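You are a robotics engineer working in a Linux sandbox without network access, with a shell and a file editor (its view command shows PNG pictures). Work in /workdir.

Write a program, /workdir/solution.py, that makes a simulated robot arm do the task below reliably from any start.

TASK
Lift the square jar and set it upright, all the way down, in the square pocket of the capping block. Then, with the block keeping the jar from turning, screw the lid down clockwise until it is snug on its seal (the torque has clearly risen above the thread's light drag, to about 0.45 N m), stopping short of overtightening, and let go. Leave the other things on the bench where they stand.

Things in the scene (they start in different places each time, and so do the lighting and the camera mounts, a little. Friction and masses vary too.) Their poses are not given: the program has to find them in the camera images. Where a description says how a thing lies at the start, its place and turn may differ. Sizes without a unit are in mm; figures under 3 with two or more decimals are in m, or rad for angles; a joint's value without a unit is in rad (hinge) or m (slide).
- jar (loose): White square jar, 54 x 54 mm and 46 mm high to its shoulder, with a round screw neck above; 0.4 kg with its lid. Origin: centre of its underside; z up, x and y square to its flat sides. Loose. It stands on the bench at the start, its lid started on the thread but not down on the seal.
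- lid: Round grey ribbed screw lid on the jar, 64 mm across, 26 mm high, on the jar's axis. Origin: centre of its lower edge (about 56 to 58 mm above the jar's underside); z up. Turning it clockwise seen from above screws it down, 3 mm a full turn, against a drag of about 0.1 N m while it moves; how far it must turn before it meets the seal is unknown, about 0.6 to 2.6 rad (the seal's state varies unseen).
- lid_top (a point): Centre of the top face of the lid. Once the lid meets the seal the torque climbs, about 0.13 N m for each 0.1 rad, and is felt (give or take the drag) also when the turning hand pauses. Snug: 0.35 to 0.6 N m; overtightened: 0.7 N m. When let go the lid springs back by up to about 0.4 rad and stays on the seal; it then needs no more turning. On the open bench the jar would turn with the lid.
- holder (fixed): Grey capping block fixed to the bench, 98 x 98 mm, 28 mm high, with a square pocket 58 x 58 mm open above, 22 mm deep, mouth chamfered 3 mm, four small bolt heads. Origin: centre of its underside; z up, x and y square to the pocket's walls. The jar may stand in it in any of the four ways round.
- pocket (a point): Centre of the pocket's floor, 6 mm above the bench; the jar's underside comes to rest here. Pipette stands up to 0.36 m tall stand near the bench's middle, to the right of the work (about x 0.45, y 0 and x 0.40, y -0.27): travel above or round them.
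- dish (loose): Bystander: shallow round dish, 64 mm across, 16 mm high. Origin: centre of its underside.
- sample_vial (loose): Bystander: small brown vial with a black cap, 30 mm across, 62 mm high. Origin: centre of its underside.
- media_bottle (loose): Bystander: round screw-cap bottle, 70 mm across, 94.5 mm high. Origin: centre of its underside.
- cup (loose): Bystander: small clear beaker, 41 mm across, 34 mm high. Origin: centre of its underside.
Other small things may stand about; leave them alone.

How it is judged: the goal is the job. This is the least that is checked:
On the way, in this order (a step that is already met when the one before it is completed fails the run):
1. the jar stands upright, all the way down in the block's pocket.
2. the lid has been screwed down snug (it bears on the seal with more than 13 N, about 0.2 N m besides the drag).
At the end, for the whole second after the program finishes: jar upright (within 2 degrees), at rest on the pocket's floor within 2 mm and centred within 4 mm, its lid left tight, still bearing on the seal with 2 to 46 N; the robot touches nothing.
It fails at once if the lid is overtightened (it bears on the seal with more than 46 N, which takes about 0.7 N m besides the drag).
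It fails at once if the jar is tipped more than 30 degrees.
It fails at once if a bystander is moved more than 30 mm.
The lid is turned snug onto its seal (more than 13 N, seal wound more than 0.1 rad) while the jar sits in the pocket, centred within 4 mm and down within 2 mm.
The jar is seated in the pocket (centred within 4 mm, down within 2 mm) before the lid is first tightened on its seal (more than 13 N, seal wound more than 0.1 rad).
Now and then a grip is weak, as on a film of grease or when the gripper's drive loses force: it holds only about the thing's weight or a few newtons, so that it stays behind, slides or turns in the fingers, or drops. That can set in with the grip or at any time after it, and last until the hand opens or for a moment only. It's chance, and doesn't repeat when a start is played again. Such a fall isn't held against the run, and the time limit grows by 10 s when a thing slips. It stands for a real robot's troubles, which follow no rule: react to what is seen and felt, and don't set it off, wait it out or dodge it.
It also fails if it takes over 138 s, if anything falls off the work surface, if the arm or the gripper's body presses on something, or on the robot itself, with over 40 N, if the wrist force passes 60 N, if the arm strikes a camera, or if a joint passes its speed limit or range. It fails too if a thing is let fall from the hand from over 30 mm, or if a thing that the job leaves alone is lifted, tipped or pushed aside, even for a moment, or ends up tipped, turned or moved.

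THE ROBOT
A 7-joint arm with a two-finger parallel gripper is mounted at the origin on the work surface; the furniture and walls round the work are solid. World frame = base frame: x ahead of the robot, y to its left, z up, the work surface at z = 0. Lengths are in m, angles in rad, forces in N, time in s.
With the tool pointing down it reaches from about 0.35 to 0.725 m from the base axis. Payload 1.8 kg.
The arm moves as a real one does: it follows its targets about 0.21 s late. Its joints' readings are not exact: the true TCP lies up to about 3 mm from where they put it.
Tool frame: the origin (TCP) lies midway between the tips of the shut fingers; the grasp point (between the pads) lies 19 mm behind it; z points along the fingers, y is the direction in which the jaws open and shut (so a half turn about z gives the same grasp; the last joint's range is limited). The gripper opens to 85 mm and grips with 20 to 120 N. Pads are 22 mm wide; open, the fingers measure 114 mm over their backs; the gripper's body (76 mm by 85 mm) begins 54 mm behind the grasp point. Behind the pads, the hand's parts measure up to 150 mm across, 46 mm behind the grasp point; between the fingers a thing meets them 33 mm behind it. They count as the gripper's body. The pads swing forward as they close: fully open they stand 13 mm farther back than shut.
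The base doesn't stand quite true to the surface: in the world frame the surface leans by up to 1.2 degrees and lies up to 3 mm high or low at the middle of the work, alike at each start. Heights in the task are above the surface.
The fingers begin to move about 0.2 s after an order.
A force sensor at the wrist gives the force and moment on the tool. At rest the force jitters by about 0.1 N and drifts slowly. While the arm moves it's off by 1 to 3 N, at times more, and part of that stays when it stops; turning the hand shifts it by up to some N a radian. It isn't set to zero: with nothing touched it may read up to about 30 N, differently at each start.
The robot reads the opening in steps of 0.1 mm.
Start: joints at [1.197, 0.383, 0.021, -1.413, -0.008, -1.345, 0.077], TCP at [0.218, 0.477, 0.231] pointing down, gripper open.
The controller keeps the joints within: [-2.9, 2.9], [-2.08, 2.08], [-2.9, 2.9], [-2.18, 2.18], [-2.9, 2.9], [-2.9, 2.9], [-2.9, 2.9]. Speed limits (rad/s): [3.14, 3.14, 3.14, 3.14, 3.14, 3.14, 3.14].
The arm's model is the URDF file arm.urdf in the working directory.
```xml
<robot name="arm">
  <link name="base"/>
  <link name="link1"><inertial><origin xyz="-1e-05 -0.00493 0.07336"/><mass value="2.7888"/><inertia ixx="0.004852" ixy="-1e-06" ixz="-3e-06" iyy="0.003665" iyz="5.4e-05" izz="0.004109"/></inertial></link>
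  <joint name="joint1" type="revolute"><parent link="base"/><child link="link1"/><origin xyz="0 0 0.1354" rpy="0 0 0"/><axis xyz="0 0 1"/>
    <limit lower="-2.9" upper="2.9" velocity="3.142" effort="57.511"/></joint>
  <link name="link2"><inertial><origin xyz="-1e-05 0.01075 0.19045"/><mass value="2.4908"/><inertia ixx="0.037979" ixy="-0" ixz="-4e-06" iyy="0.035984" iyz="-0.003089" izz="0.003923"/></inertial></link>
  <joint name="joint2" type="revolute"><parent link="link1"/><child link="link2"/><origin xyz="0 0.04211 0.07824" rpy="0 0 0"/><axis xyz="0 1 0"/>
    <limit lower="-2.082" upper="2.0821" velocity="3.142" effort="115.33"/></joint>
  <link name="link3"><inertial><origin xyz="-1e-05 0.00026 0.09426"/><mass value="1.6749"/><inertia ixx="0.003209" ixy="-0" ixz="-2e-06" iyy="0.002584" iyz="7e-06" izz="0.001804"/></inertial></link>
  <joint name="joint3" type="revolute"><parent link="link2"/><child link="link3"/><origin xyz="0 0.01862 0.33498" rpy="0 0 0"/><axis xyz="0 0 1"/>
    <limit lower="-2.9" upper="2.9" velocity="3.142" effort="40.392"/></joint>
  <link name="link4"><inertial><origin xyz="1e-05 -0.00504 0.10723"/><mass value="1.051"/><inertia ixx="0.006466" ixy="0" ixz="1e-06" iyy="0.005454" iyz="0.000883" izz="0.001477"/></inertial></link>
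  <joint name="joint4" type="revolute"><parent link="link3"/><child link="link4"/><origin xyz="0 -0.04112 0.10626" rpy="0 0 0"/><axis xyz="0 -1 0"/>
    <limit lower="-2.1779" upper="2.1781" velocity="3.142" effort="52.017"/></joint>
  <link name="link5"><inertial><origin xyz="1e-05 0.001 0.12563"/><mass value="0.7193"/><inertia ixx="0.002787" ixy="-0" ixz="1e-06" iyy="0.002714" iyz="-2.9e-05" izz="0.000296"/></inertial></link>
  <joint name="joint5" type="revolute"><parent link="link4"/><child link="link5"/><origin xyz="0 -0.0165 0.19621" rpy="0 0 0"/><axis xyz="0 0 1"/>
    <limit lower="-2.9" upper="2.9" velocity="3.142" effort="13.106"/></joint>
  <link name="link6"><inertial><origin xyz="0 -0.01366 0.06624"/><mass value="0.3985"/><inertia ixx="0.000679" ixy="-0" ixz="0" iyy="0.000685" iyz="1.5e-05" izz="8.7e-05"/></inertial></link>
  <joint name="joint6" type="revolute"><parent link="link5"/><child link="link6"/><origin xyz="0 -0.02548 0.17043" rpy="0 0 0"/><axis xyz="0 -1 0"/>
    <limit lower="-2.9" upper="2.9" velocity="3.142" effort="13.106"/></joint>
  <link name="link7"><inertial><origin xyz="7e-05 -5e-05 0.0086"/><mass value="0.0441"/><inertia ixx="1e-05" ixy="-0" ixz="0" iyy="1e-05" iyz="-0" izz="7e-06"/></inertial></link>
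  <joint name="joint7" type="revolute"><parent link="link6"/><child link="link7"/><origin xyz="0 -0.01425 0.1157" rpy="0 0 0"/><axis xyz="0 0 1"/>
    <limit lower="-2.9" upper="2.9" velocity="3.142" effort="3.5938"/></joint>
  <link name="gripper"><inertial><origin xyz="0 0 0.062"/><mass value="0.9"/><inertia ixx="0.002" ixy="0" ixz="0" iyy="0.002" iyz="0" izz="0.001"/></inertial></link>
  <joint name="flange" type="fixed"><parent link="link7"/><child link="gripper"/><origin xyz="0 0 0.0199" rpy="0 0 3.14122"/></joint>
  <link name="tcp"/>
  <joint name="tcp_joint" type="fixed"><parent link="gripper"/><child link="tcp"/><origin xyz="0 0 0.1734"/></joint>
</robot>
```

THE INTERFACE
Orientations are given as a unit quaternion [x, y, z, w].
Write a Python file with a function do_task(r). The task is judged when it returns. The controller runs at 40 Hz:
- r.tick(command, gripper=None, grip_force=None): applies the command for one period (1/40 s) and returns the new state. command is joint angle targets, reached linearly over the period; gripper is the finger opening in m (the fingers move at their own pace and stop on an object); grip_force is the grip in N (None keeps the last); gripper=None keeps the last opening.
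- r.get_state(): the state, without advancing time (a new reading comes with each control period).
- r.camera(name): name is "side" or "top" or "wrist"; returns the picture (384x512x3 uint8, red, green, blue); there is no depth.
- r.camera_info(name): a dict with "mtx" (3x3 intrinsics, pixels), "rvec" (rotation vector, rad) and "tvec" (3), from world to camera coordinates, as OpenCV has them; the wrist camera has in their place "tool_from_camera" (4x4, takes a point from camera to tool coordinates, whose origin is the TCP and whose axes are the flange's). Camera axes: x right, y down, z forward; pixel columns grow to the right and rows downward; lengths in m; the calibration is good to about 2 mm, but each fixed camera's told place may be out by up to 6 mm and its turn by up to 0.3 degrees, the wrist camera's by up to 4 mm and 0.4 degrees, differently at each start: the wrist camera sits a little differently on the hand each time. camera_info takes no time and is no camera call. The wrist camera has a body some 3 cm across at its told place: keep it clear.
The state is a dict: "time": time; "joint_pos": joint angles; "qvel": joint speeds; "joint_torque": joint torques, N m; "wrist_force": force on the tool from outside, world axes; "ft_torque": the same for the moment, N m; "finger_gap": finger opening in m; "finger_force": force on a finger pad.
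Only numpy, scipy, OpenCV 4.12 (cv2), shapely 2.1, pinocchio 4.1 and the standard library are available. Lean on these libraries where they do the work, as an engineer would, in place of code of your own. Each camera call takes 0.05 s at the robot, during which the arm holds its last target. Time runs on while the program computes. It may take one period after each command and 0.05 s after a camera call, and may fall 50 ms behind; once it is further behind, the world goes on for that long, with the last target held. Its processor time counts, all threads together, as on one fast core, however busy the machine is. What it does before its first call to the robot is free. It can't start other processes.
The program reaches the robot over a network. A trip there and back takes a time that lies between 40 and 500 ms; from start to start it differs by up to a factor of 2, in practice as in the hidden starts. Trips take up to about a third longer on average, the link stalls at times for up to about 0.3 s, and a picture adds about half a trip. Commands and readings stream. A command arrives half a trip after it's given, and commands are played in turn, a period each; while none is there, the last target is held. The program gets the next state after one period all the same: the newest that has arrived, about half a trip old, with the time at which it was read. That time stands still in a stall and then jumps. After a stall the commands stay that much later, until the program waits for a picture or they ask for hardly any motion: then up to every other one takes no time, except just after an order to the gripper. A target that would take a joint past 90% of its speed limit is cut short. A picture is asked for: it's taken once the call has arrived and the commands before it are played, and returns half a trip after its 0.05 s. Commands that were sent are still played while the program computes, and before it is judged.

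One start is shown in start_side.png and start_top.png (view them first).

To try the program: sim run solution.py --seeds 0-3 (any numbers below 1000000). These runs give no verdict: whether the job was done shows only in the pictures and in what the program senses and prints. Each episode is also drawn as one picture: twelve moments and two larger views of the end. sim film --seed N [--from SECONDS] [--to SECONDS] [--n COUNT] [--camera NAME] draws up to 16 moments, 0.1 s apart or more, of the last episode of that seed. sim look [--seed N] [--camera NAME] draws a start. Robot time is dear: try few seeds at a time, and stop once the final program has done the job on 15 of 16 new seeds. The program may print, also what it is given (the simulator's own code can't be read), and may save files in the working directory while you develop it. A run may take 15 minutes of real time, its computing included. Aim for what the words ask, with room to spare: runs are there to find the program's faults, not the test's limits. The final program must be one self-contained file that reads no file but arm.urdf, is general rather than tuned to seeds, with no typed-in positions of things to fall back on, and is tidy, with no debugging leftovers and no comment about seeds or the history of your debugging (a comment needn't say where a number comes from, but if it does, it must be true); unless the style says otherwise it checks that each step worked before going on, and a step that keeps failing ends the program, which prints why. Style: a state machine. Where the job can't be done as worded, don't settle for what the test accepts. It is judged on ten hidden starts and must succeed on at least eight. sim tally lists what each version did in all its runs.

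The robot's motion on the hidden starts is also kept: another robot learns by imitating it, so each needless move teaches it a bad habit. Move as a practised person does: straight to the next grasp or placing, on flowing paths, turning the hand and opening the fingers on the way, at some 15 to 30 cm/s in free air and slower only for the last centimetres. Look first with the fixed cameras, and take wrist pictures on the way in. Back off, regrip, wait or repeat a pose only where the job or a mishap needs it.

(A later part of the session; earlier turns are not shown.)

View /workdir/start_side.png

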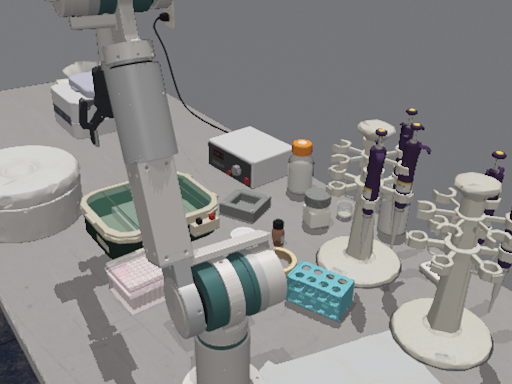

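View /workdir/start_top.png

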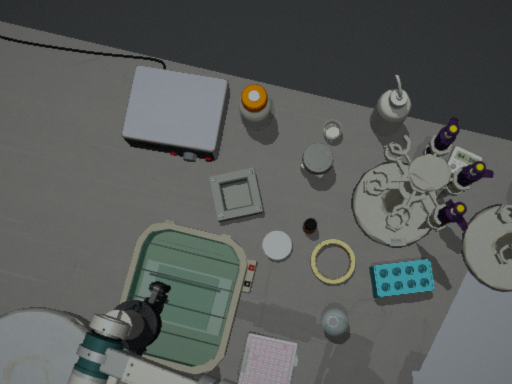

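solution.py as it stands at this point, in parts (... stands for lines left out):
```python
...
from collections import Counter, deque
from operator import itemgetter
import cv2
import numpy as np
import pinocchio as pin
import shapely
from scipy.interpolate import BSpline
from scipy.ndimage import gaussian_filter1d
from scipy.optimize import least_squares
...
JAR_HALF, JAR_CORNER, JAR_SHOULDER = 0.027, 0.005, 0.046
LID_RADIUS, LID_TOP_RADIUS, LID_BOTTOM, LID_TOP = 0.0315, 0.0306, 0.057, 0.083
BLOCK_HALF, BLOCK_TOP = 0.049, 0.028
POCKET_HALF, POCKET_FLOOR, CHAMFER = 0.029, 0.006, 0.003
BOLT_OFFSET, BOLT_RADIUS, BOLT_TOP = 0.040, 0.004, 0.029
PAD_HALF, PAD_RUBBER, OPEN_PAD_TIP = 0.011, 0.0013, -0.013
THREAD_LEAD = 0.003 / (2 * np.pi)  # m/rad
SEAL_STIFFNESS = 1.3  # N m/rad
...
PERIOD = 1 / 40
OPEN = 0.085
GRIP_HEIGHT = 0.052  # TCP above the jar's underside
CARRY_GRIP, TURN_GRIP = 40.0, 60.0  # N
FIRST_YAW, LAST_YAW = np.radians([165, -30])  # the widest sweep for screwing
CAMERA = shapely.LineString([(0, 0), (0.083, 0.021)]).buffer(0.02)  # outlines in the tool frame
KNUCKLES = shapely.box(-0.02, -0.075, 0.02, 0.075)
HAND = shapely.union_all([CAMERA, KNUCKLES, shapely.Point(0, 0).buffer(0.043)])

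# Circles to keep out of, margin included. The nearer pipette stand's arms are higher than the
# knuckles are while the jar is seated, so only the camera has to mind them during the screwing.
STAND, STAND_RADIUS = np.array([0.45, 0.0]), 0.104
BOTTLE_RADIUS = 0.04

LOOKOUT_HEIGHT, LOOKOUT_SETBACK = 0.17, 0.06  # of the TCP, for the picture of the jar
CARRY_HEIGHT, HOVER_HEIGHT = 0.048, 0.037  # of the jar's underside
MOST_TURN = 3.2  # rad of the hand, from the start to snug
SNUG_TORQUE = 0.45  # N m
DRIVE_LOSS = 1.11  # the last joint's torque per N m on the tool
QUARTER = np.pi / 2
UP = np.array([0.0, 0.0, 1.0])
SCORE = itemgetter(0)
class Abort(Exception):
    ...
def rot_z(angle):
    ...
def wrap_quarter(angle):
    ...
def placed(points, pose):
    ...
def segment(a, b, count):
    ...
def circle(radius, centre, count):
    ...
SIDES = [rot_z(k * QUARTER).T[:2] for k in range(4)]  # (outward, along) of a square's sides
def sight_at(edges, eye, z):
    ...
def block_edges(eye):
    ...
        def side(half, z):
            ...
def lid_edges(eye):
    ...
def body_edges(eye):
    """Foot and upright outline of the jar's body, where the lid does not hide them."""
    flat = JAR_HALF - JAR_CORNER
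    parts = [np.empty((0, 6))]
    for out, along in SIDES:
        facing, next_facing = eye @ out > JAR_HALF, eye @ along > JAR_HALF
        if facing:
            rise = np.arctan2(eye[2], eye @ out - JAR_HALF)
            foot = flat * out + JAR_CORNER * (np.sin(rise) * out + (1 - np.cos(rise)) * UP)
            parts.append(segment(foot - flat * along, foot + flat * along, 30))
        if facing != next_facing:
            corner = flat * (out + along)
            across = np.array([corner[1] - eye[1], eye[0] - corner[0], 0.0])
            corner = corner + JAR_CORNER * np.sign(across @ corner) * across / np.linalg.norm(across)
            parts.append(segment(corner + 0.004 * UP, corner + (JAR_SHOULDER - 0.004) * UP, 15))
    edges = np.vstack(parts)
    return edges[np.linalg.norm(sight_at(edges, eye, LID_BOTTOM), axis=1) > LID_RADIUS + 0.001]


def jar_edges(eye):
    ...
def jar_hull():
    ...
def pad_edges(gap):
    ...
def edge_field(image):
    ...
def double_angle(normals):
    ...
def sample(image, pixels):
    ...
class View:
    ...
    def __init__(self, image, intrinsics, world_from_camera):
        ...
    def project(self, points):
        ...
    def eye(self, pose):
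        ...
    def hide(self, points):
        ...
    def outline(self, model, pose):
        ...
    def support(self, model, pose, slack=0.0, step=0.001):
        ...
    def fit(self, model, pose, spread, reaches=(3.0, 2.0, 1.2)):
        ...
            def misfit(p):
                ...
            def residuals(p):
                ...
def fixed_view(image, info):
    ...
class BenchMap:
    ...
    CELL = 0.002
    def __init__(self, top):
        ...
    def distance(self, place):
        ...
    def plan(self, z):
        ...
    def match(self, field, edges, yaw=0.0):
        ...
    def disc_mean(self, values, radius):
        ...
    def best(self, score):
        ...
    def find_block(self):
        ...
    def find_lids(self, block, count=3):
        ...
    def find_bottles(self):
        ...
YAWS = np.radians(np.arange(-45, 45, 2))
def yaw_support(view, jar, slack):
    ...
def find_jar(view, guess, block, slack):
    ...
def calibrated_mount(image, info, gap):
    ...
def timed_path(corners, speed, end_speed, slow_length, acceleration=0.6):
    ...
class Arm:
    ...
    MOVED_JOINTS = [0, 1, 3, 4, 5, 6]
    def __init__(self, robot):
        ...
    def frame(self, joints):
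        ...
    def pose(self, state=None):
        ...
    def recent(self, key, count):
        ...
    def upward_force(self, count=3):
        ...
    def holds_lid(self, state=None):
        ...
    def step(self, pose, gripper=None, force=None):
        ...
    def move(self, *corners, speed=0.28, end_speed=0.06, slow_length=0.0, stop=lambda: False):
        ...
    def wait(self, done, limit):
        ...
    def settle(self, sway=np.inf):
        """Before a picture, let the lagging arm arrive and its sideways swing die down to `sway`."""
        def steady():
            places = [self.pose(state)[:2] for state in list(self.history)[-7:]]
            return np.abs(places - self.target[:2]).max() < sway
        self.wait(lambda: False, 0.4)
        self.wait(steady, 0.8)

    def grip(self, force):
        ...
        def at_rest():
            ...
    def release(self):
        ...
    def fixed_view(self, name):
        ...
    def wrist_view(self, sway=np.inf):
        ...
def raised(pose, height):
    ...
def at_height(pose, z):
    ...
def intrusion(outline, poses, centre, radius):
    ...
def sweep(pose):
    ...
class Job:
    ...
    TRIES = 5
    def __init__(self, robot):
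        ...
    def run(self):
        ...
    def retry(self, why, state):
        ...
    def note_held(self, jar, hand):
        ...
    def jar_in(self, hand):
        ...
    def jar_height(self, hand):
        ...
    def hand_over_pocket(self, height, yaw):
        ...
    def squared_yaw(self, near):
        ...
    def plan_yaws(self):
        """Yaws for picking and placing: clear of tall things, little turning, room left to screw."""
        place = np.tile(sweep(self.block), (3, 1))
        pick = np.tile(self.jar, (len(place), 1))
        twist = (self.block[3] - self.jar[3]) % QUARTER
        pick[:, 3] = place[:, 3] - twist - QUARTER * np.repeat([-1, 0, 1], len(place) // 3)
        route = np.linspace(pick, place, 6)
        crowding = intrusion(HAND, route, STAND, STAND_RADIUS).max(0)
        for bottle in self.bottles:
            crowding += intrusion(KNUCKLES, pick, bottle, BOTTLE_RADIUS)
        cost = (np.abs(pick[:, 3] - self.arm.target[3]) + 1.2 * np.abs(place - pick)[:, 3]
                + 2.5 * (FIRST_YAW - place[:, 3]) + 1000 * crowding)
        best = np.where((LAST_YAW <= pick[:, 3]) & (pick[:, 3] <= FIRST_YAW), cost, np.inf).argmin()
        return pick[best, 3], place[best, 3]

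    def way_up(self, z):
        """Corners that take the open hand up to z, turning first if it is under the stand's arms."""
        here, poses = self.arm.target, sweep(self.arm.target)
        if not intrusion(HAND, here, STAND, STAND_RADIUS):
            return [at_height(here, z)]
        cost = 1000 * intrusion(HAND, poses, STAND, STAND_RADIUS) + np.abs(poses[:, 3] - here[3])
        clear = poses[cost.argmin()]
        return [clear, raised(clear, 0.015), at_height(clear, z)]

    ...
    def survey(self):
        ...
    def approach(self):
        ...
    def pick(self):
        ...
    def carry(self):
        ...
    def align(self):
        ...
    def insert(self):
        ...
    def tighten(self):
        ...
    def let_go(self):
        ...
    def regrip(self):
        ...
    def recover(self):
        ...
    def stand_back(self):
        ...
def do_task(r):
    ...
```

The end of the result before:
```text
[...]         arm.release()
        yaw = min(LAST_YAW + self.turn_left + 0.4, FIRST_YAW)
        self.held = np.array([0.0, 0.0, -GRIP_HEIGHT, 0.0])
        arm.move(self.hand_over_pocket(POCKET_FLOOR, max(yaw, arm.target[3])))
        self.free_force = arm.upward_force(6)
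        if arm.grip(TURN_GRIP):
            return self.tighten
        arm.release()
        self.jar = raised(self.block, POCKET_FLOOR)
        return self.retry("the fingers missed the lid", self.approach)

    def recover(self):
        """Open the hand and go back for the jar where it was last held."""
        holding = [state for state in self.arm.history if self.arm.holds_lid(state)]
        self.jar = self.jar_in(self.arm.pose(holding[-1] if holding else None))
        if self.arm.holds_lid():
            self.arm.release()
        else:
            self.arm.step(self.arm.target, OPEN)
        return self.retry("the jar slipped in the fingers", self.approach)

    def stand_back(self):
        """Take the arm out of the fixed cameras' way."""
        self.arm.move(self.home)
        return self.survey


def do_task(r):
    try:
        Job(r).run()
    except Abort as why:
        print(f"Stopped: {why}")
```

```bash
cd /workdir; python3 - <<'E'
s=open('solution.py').read()
def rep(a,b):
    global s
    assert a in s,a
    s=s.replace(a,b)
rep("corner = corner + JAR_CORNER","corner += JAR_CORNER")
rep("let the lagging arm arrive and its sideways swing die down","let the lagging arm arrive and its swing die down")
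rep("clear of tall things, little turning, room left to screw","clear of tall things, little turning, room to screw")
rep("turning first if it is under the stand's arms","turning first if under the stand's arms")
rep('''# Circles to keep out of, margin included. The nearer pipette stand's arms are higher than the
# knuckles are while the jar is seated, so only the camera has to mind them during the screwing.
''','''# Circles to keep out of, margin included. The nearer pipette stand is where the task puts it; its
# arms clear the knuckles while the jar is seated, so only the camera minds them in the screwing.
''')
open('solution.py','w').write(s)
E
sim run solution.py --seeds 100-107
```

```text
seed 100: ran (26.2 s, 0.5 s of it while the program computed)
  peaks (forces smoothed over 0.04 s; joint_speed as a share of its limit): {'wrist_N': 10.7, 'joint_speed': 0.52}
  printed:
    Done: the jar is seated and its lid was tightened to 0.46 N m
seed 101: ran (21.81 s, 0.52 s of it while the program computed)
  peaks (forces smoothed over 0.04 s; joint_speed as a share of its limit): {'wrist_N': 8.87, 'joint_speed': 0.42}
  printed:
    Done: the jar is seated and its lid was tightened to 0.42 N m
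seed 102: ran (23.45 s, 0.51 s of it while the program computed)
  peaks (forces smoothed over 0.04 s; joint_speed as a share of its limit): {'wrist_N': 11.82, 'joint_speed': 0.5}
  printed:
    Done: the jar is seated and its lid was tightened to 0.46 N m
seed 103: ran (19.91 s, 0.52 s of it while the program computed)
  peaks (forces smoothed over 0.04 s; joint_speed as a share of its limit): {'wrist_N': 8.45, 'joint_speed': 0.4}
  printed:
    Done: the jar is seated and its lid was tightened to 0.44 N m
seed 104: ran (21.34 s, 0.51 s of it while the program computed)
  peaks (forces smoothed over 0.04 s; joint_speed as a share of its limit): {'wrist_N': 9.7, 'joint_speed': 0.52}
  printed:
    Done: the jar is seated and its lid was tightened to 0.45 N m
seed 105: ran (23.39 s, 0.52 s of it while the program computed)
  peaks (forces smoothed over 0.04 s; joint_speed as a share of its limit): {'wrist_N': 9.61, 'joint_speed': 0.46}
  printed:
    Done: the jar is seated and its lid was tightened to 0.46 N m
seed 106: ran (26.01 s, 0.57 s of it while the program computed)
  peaks (forces smoothed over 0.04 s; joint_speed as a share of its limit): {'wrist_N': 13.11, 'joint_speed': 0.46}
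  printed:
    11.0 s: the jar caught in the pocket's mouth
    Done: the jar is seated and its lid was tightened to 0.44 N m
seed 107: ran (19.79 s, 0.5 s of it while the program computed)
  peaks (forces smoothed over 0.04 s; joint_speed as a share of its limit): {'wrist_N': 9.78, 'joint_speed': 0.46}
  printed:
    Done: the jar is seated and its lid was tightened to 0.49 N m
seed 100 drawn, picture: /workdir/pics/film_58_100.png
seed 101 drawn, picture: /workdir/pics/film_58_101.png
seed 102 drawn, picture: /workdir/pics/film_58_102.png
seed 103 drawn, picture: /workdir/pics/film_58_103.png
seed 104 drawn, picture: /workdir/pics/film_58_104.png
seed 105 drawn, picture: /workdir/pics/film_58_105.png
seed 106 drawn, picture: /workdir/pics/film_58_106.png
seed 107 drawn, picture: /workdir/pics/film_58_107.png
8 run
```

```bash
cd /workdir; sim run solution.py --seeds 108-115 | grep -v -e drawn -e printed; python3 - <<'E'
import cv2,glob,numpy as np
I=[cv2.imread(sorted(glob.glob(f'pics/film_*_{s}.png'))[-1]) for s in range(100,116)]
g=lambda L:np.vstack([np.hstack(L[i:i+4]) for i in range(0,16,4)])
cv2.imwrite('pics/a.png',g([cv2.resize(i[675:,:600],(480,360)) for i in I]))
cv2.imwrite('pics/b.png',g([cv2.resize(np.hstack([i[60:175,110:230],i[510:625,1010:1130]]),None,fx=2.08,fy=2.08,interpolation=cv2.INTER_CUBIC) for i in I]))
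E
sim tally | tail -8
```

View /workdir/pics/a.png

View /workdir/pics/b.png

```text
seed 108: ran (22.47 s, 0.5 s of it while the program computed)
  peaks (forces smoothed over 0.04 s; joint_speed as a share of its limit): {'wrist_N': 12.29, 'joint_speed': 0.47}
    Done: the jar is seated and its lid was tightened to 0.46 N m
seed 109: ran (25.49 s, 0.52 s of it while the program computed)
  peaks (forces smoothed over 0.04 s; joint_speed as a share of its limit): {'wrist_N': 9.74, 'joint_speed': 0.44}
    Done: the jar is seated and its lid was tightened to 0.46 N m
seed 110: ran (25.22 s, 0.5 s of it while the program computed)
  peaks (forces smoothed over 0.04 s; joint_speed as a share of its limit): {'wrist_N': 10.16, 'joint_speed': 0.33}
    Done: the jar is seated and its lid was tightened to 0.46 N m
seed 111: ran (22.05 s, 0.52 s of it while the program computed)
  peaks (forces smoothed over 0.04 s; joint_speed as a share of its limit): {'wrist_N': 9.75, 'joint_speed': 0.54}
    Done: the jar is seated and its lid was tightened to 0.47 N m
seed 112: ran (18.93 s, 0.52 s of it while the program computed)
  peaks (forces smoothed over 0.04 s; joint_speed as a share of its limit): {'wrist_N': 8.81, 'joint_speed': 0.54}
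    Done: the jar is seated and its lid was tightened to 0.46 N m
seed 113: ran (24.06 s, 0.53 s of it while the program computed)
  peaks (forces smoothed over 0.04 s; joint_speed as a share of its limit): {'wrist_N': 10.56, 'joint_speed': 0.4}
    Done: the jar is seated and its lid was tightened to 0.45 N m
seed 114: ran (22.19 s, 0.54 s of it while the program computed)
  peaks (forces smoothed over 0.04 s; joint_speed as a share of its limit): {'wrist_N': 11.05, 'joint_speed': 0.43}
    Done: the jar is seated and its lid was tightened to 0.46 N m
seed 115: ran (23.02 s, 0.49 s of it while the program computed)
  peaks (forces smoothed over 0.04 s; joint_speed as a share of its limit): {'wrist_N': 11.39, 'joint_speed': 0.46}
    Done: the jar is seated and its lid was tightened to 0.44 N m
8 run
version 12, dev.py: 3 runs, on seeds 5,23,25; peak wrist force 10 N, highest fall 0 mm, largest shift of a thing to be left alone 0 mm
version 13, dev.py: 2 runs, on seeds 44-45; peak wrist force 2 N, highest fall 0 mm, largest shift of a thing to be left alone 0 mm
version 14, dev.py: 1 runs, on seeds 46; peak wrist force 1 N, highest fall 0 mm, largest shift of a thing to be left alone 0 mm
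version 15, dev.py: 2 runs, on seeds 44-45; peak wrist force 35 N, highest fall 18 mm, largest shift of a thing to be left alone 0 mm
version 16, dev.py: 1 runs, on seeds 46; peak wrist force 9 N, highest fall 2 mm, largest shift of a thing to be left alone 0 mm
version 17, dev.py: 2 runs, on seeds 46-47; peak wrist force 14 N, highest fall 15 mm, largest shift of a thing to be left alone 0 mm
version 18, dev.py: 2 runs, on seeds 48-49; peak wrist force 21 N, highest fall 1 mm, largest shift of a thing to be left alone 0 mm
version 19, solution.py as it stands: 16 runs, on seeds 100-115; peak wrist force 13 N, highest fall 0 mm, largest shift of a thing to be left alone 0 mm
```

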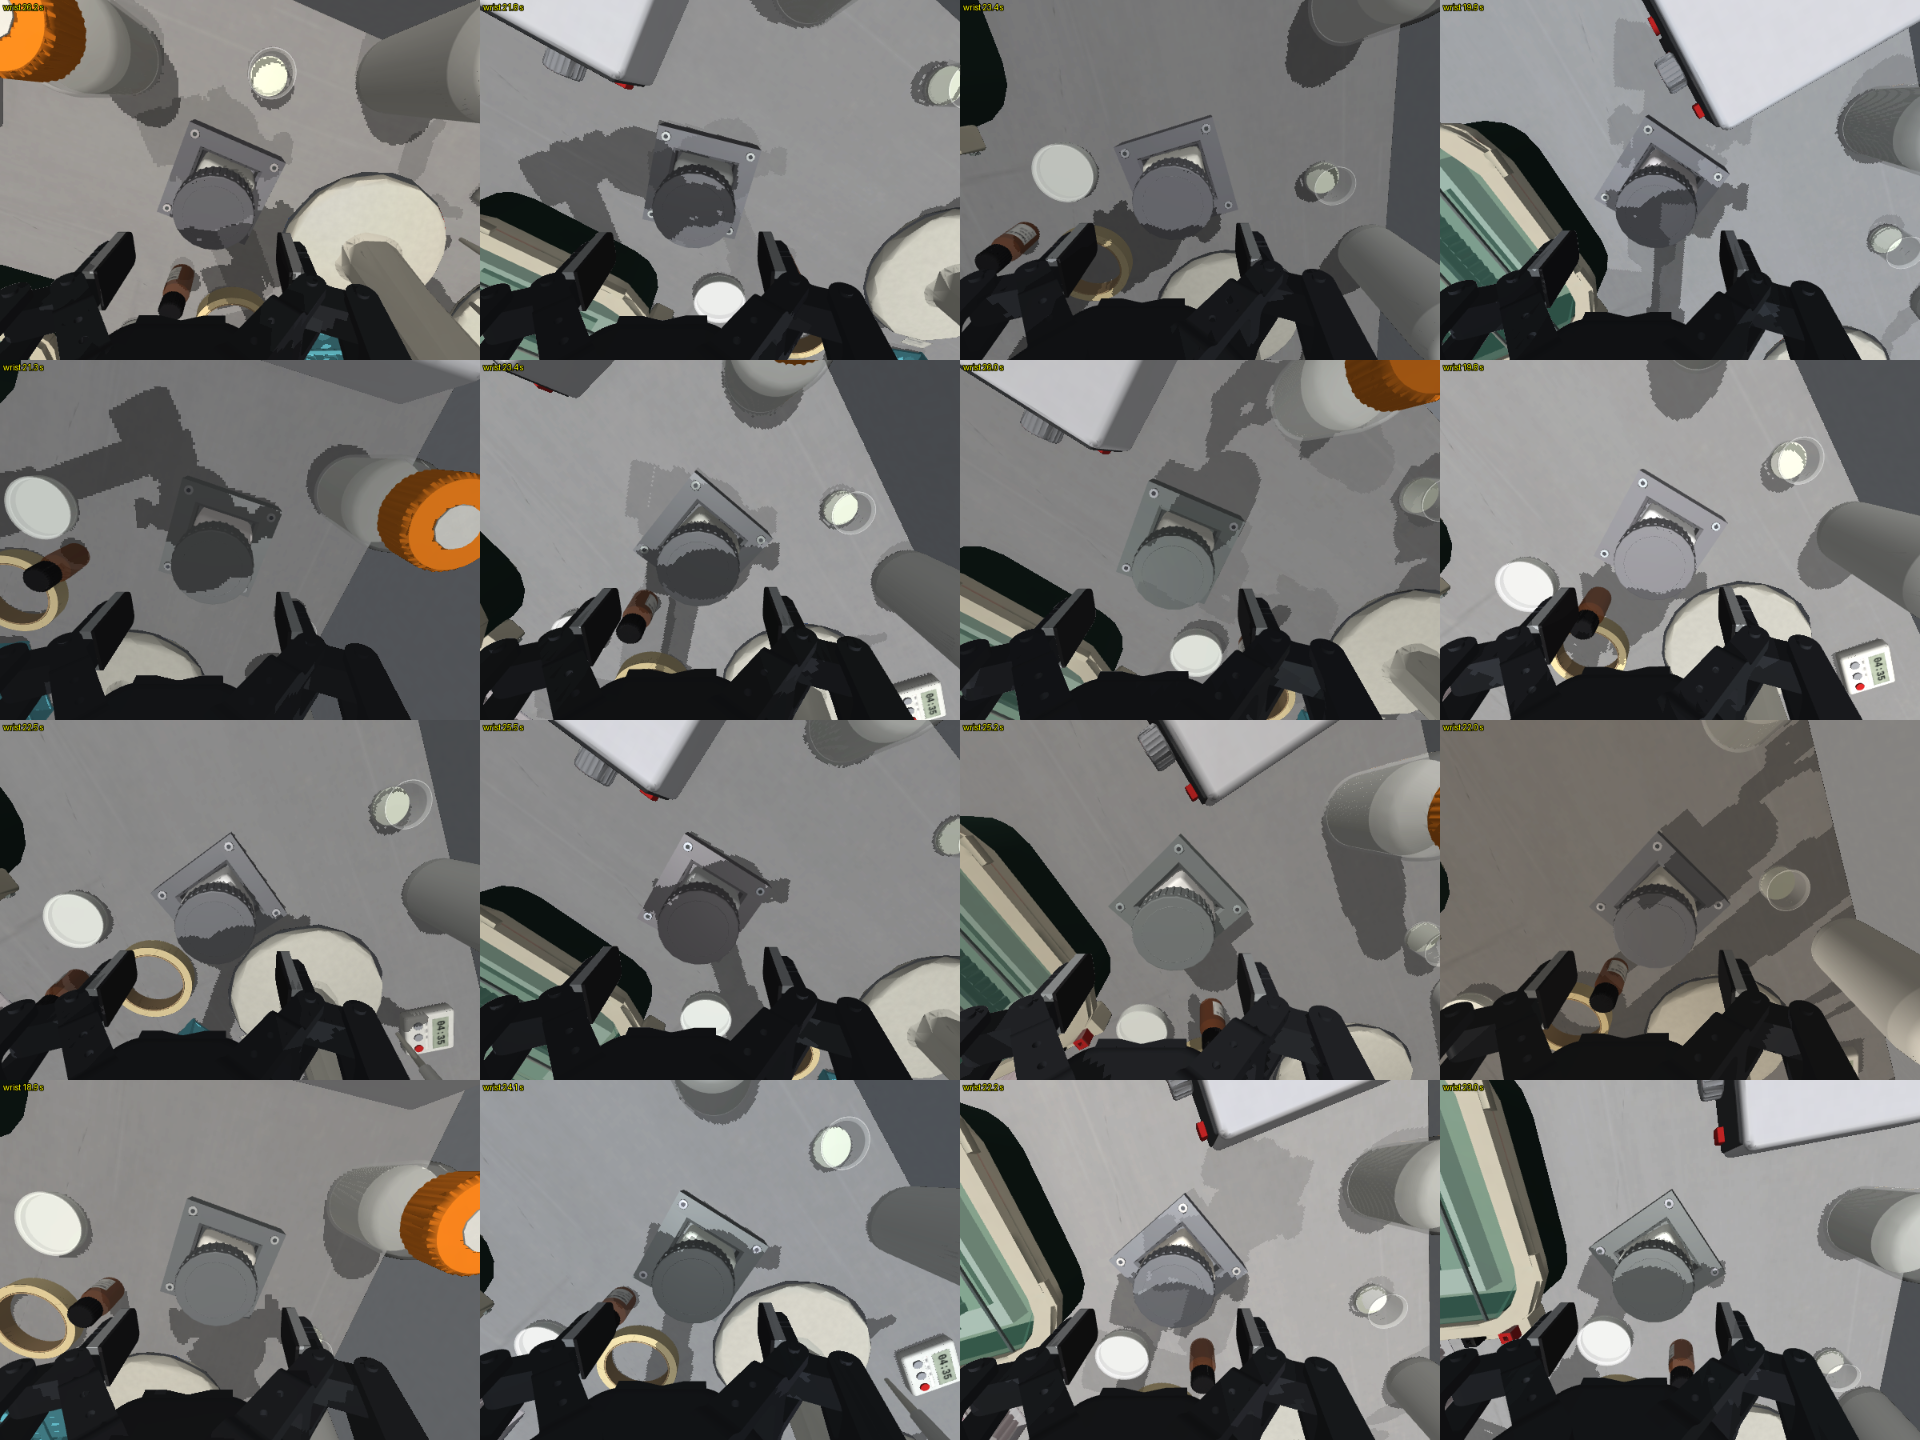

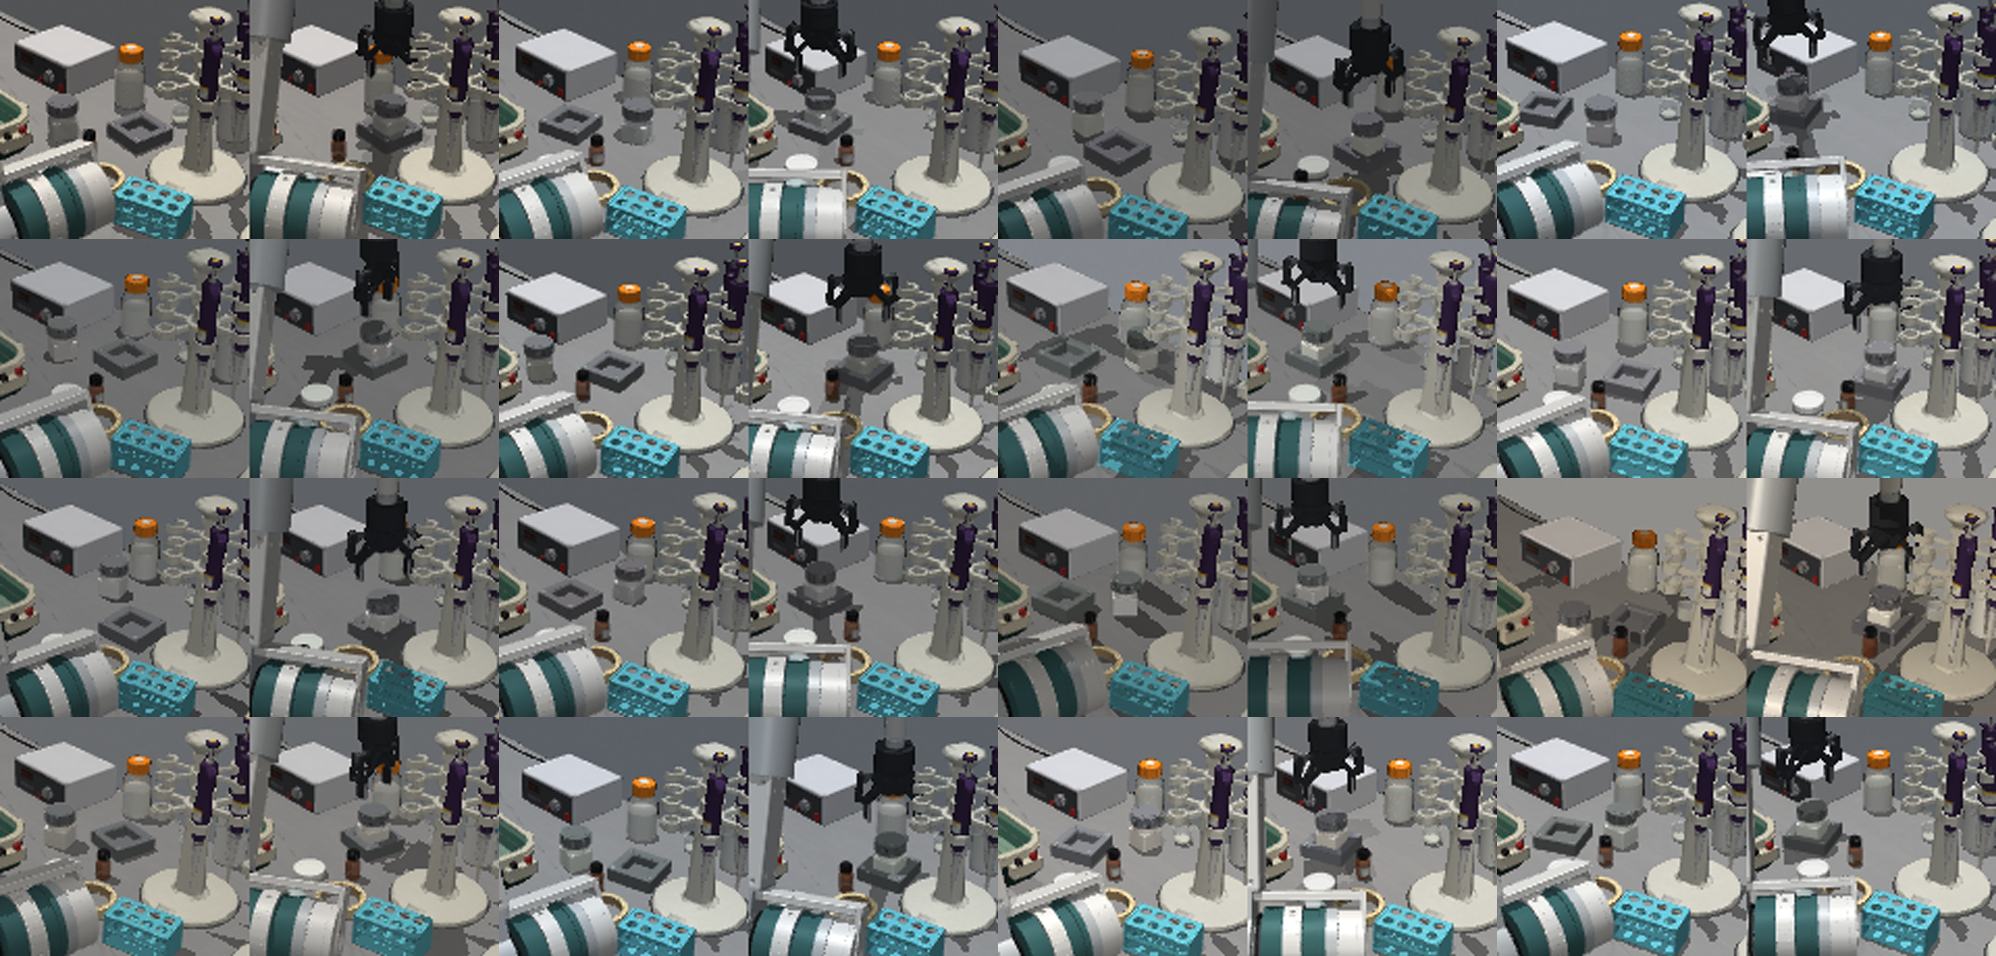

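```bash
cd /workdir; sim tally; grep -n -i -e dbg -e seed -e "open(" solution.py
```

```text
versions 1-7: 33 runs
version 8, dev.py: 1 runs, on seeds 41; peak wrist force 19 N, highest fall 5 mm, largest shift of a thing to be left alone 0 mm
version 9, dev.py: 1 runs, on seeds 42; peak wrist force 10 N, highest fall 0 mm, largest shift of a thing to be left alone 0 mm
version 10, dev.py: 1 runs, on seeds 43; peak wrist force 7 N, highest fall 11 mm, largest shift of a thing to be left alone 0 mm
version 11, dev.py: 1 runs, on seeds 44; peak wrist force 15 N, highest fall 4 mm, largest shift of a thing to be left alone 0 mm
version 12, dev.py: 3 runs, on seeds 5,23,25; peak wrist force 10 N, highest fall 0 mm, largest shift of a thing to be left alone 0 mm
version 13, dev.py: 2 runs, on seeds 44-45; peak wrist force 2 N, highest fall 0 mm, largest shift of a thing to be left alone 0 mm
version 14, dev.py: 1 runs, on seeds 46; peak wrist force 1 N, highest fall 0 mm, largest shift of a thing to be left alone 0 mm
version 15, dev.py: 2 runs, on seeds 44-45; peak wrist force 35 N, highest fall 18 mm, largest shift of a thing to be left alone 0 mm
version 16, dev.py: 1 runs, on seeds 46; peak wrist force 9 N, highest fall 2 mm, largest shift of a thing to be left alone 0 mm
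version 17, dev.py: 2 runs, on seeds 46-47; peak wrist force 14 N, highest fall 15 mm, largest shift of a thing to be left alone 0 mm
version 18, dev.py: 2 runs, on seeds 48-49; peak wrist force 21 N, highest fall 1 mm, largest shift of a thing to be left alone 0 mm
version 19, solution.py as it stands: 16 runs, on seeds 100-115; peak wrist force 13 N, highest fall 0 mm, largest shift of a thing to be left alone 0 mm
```

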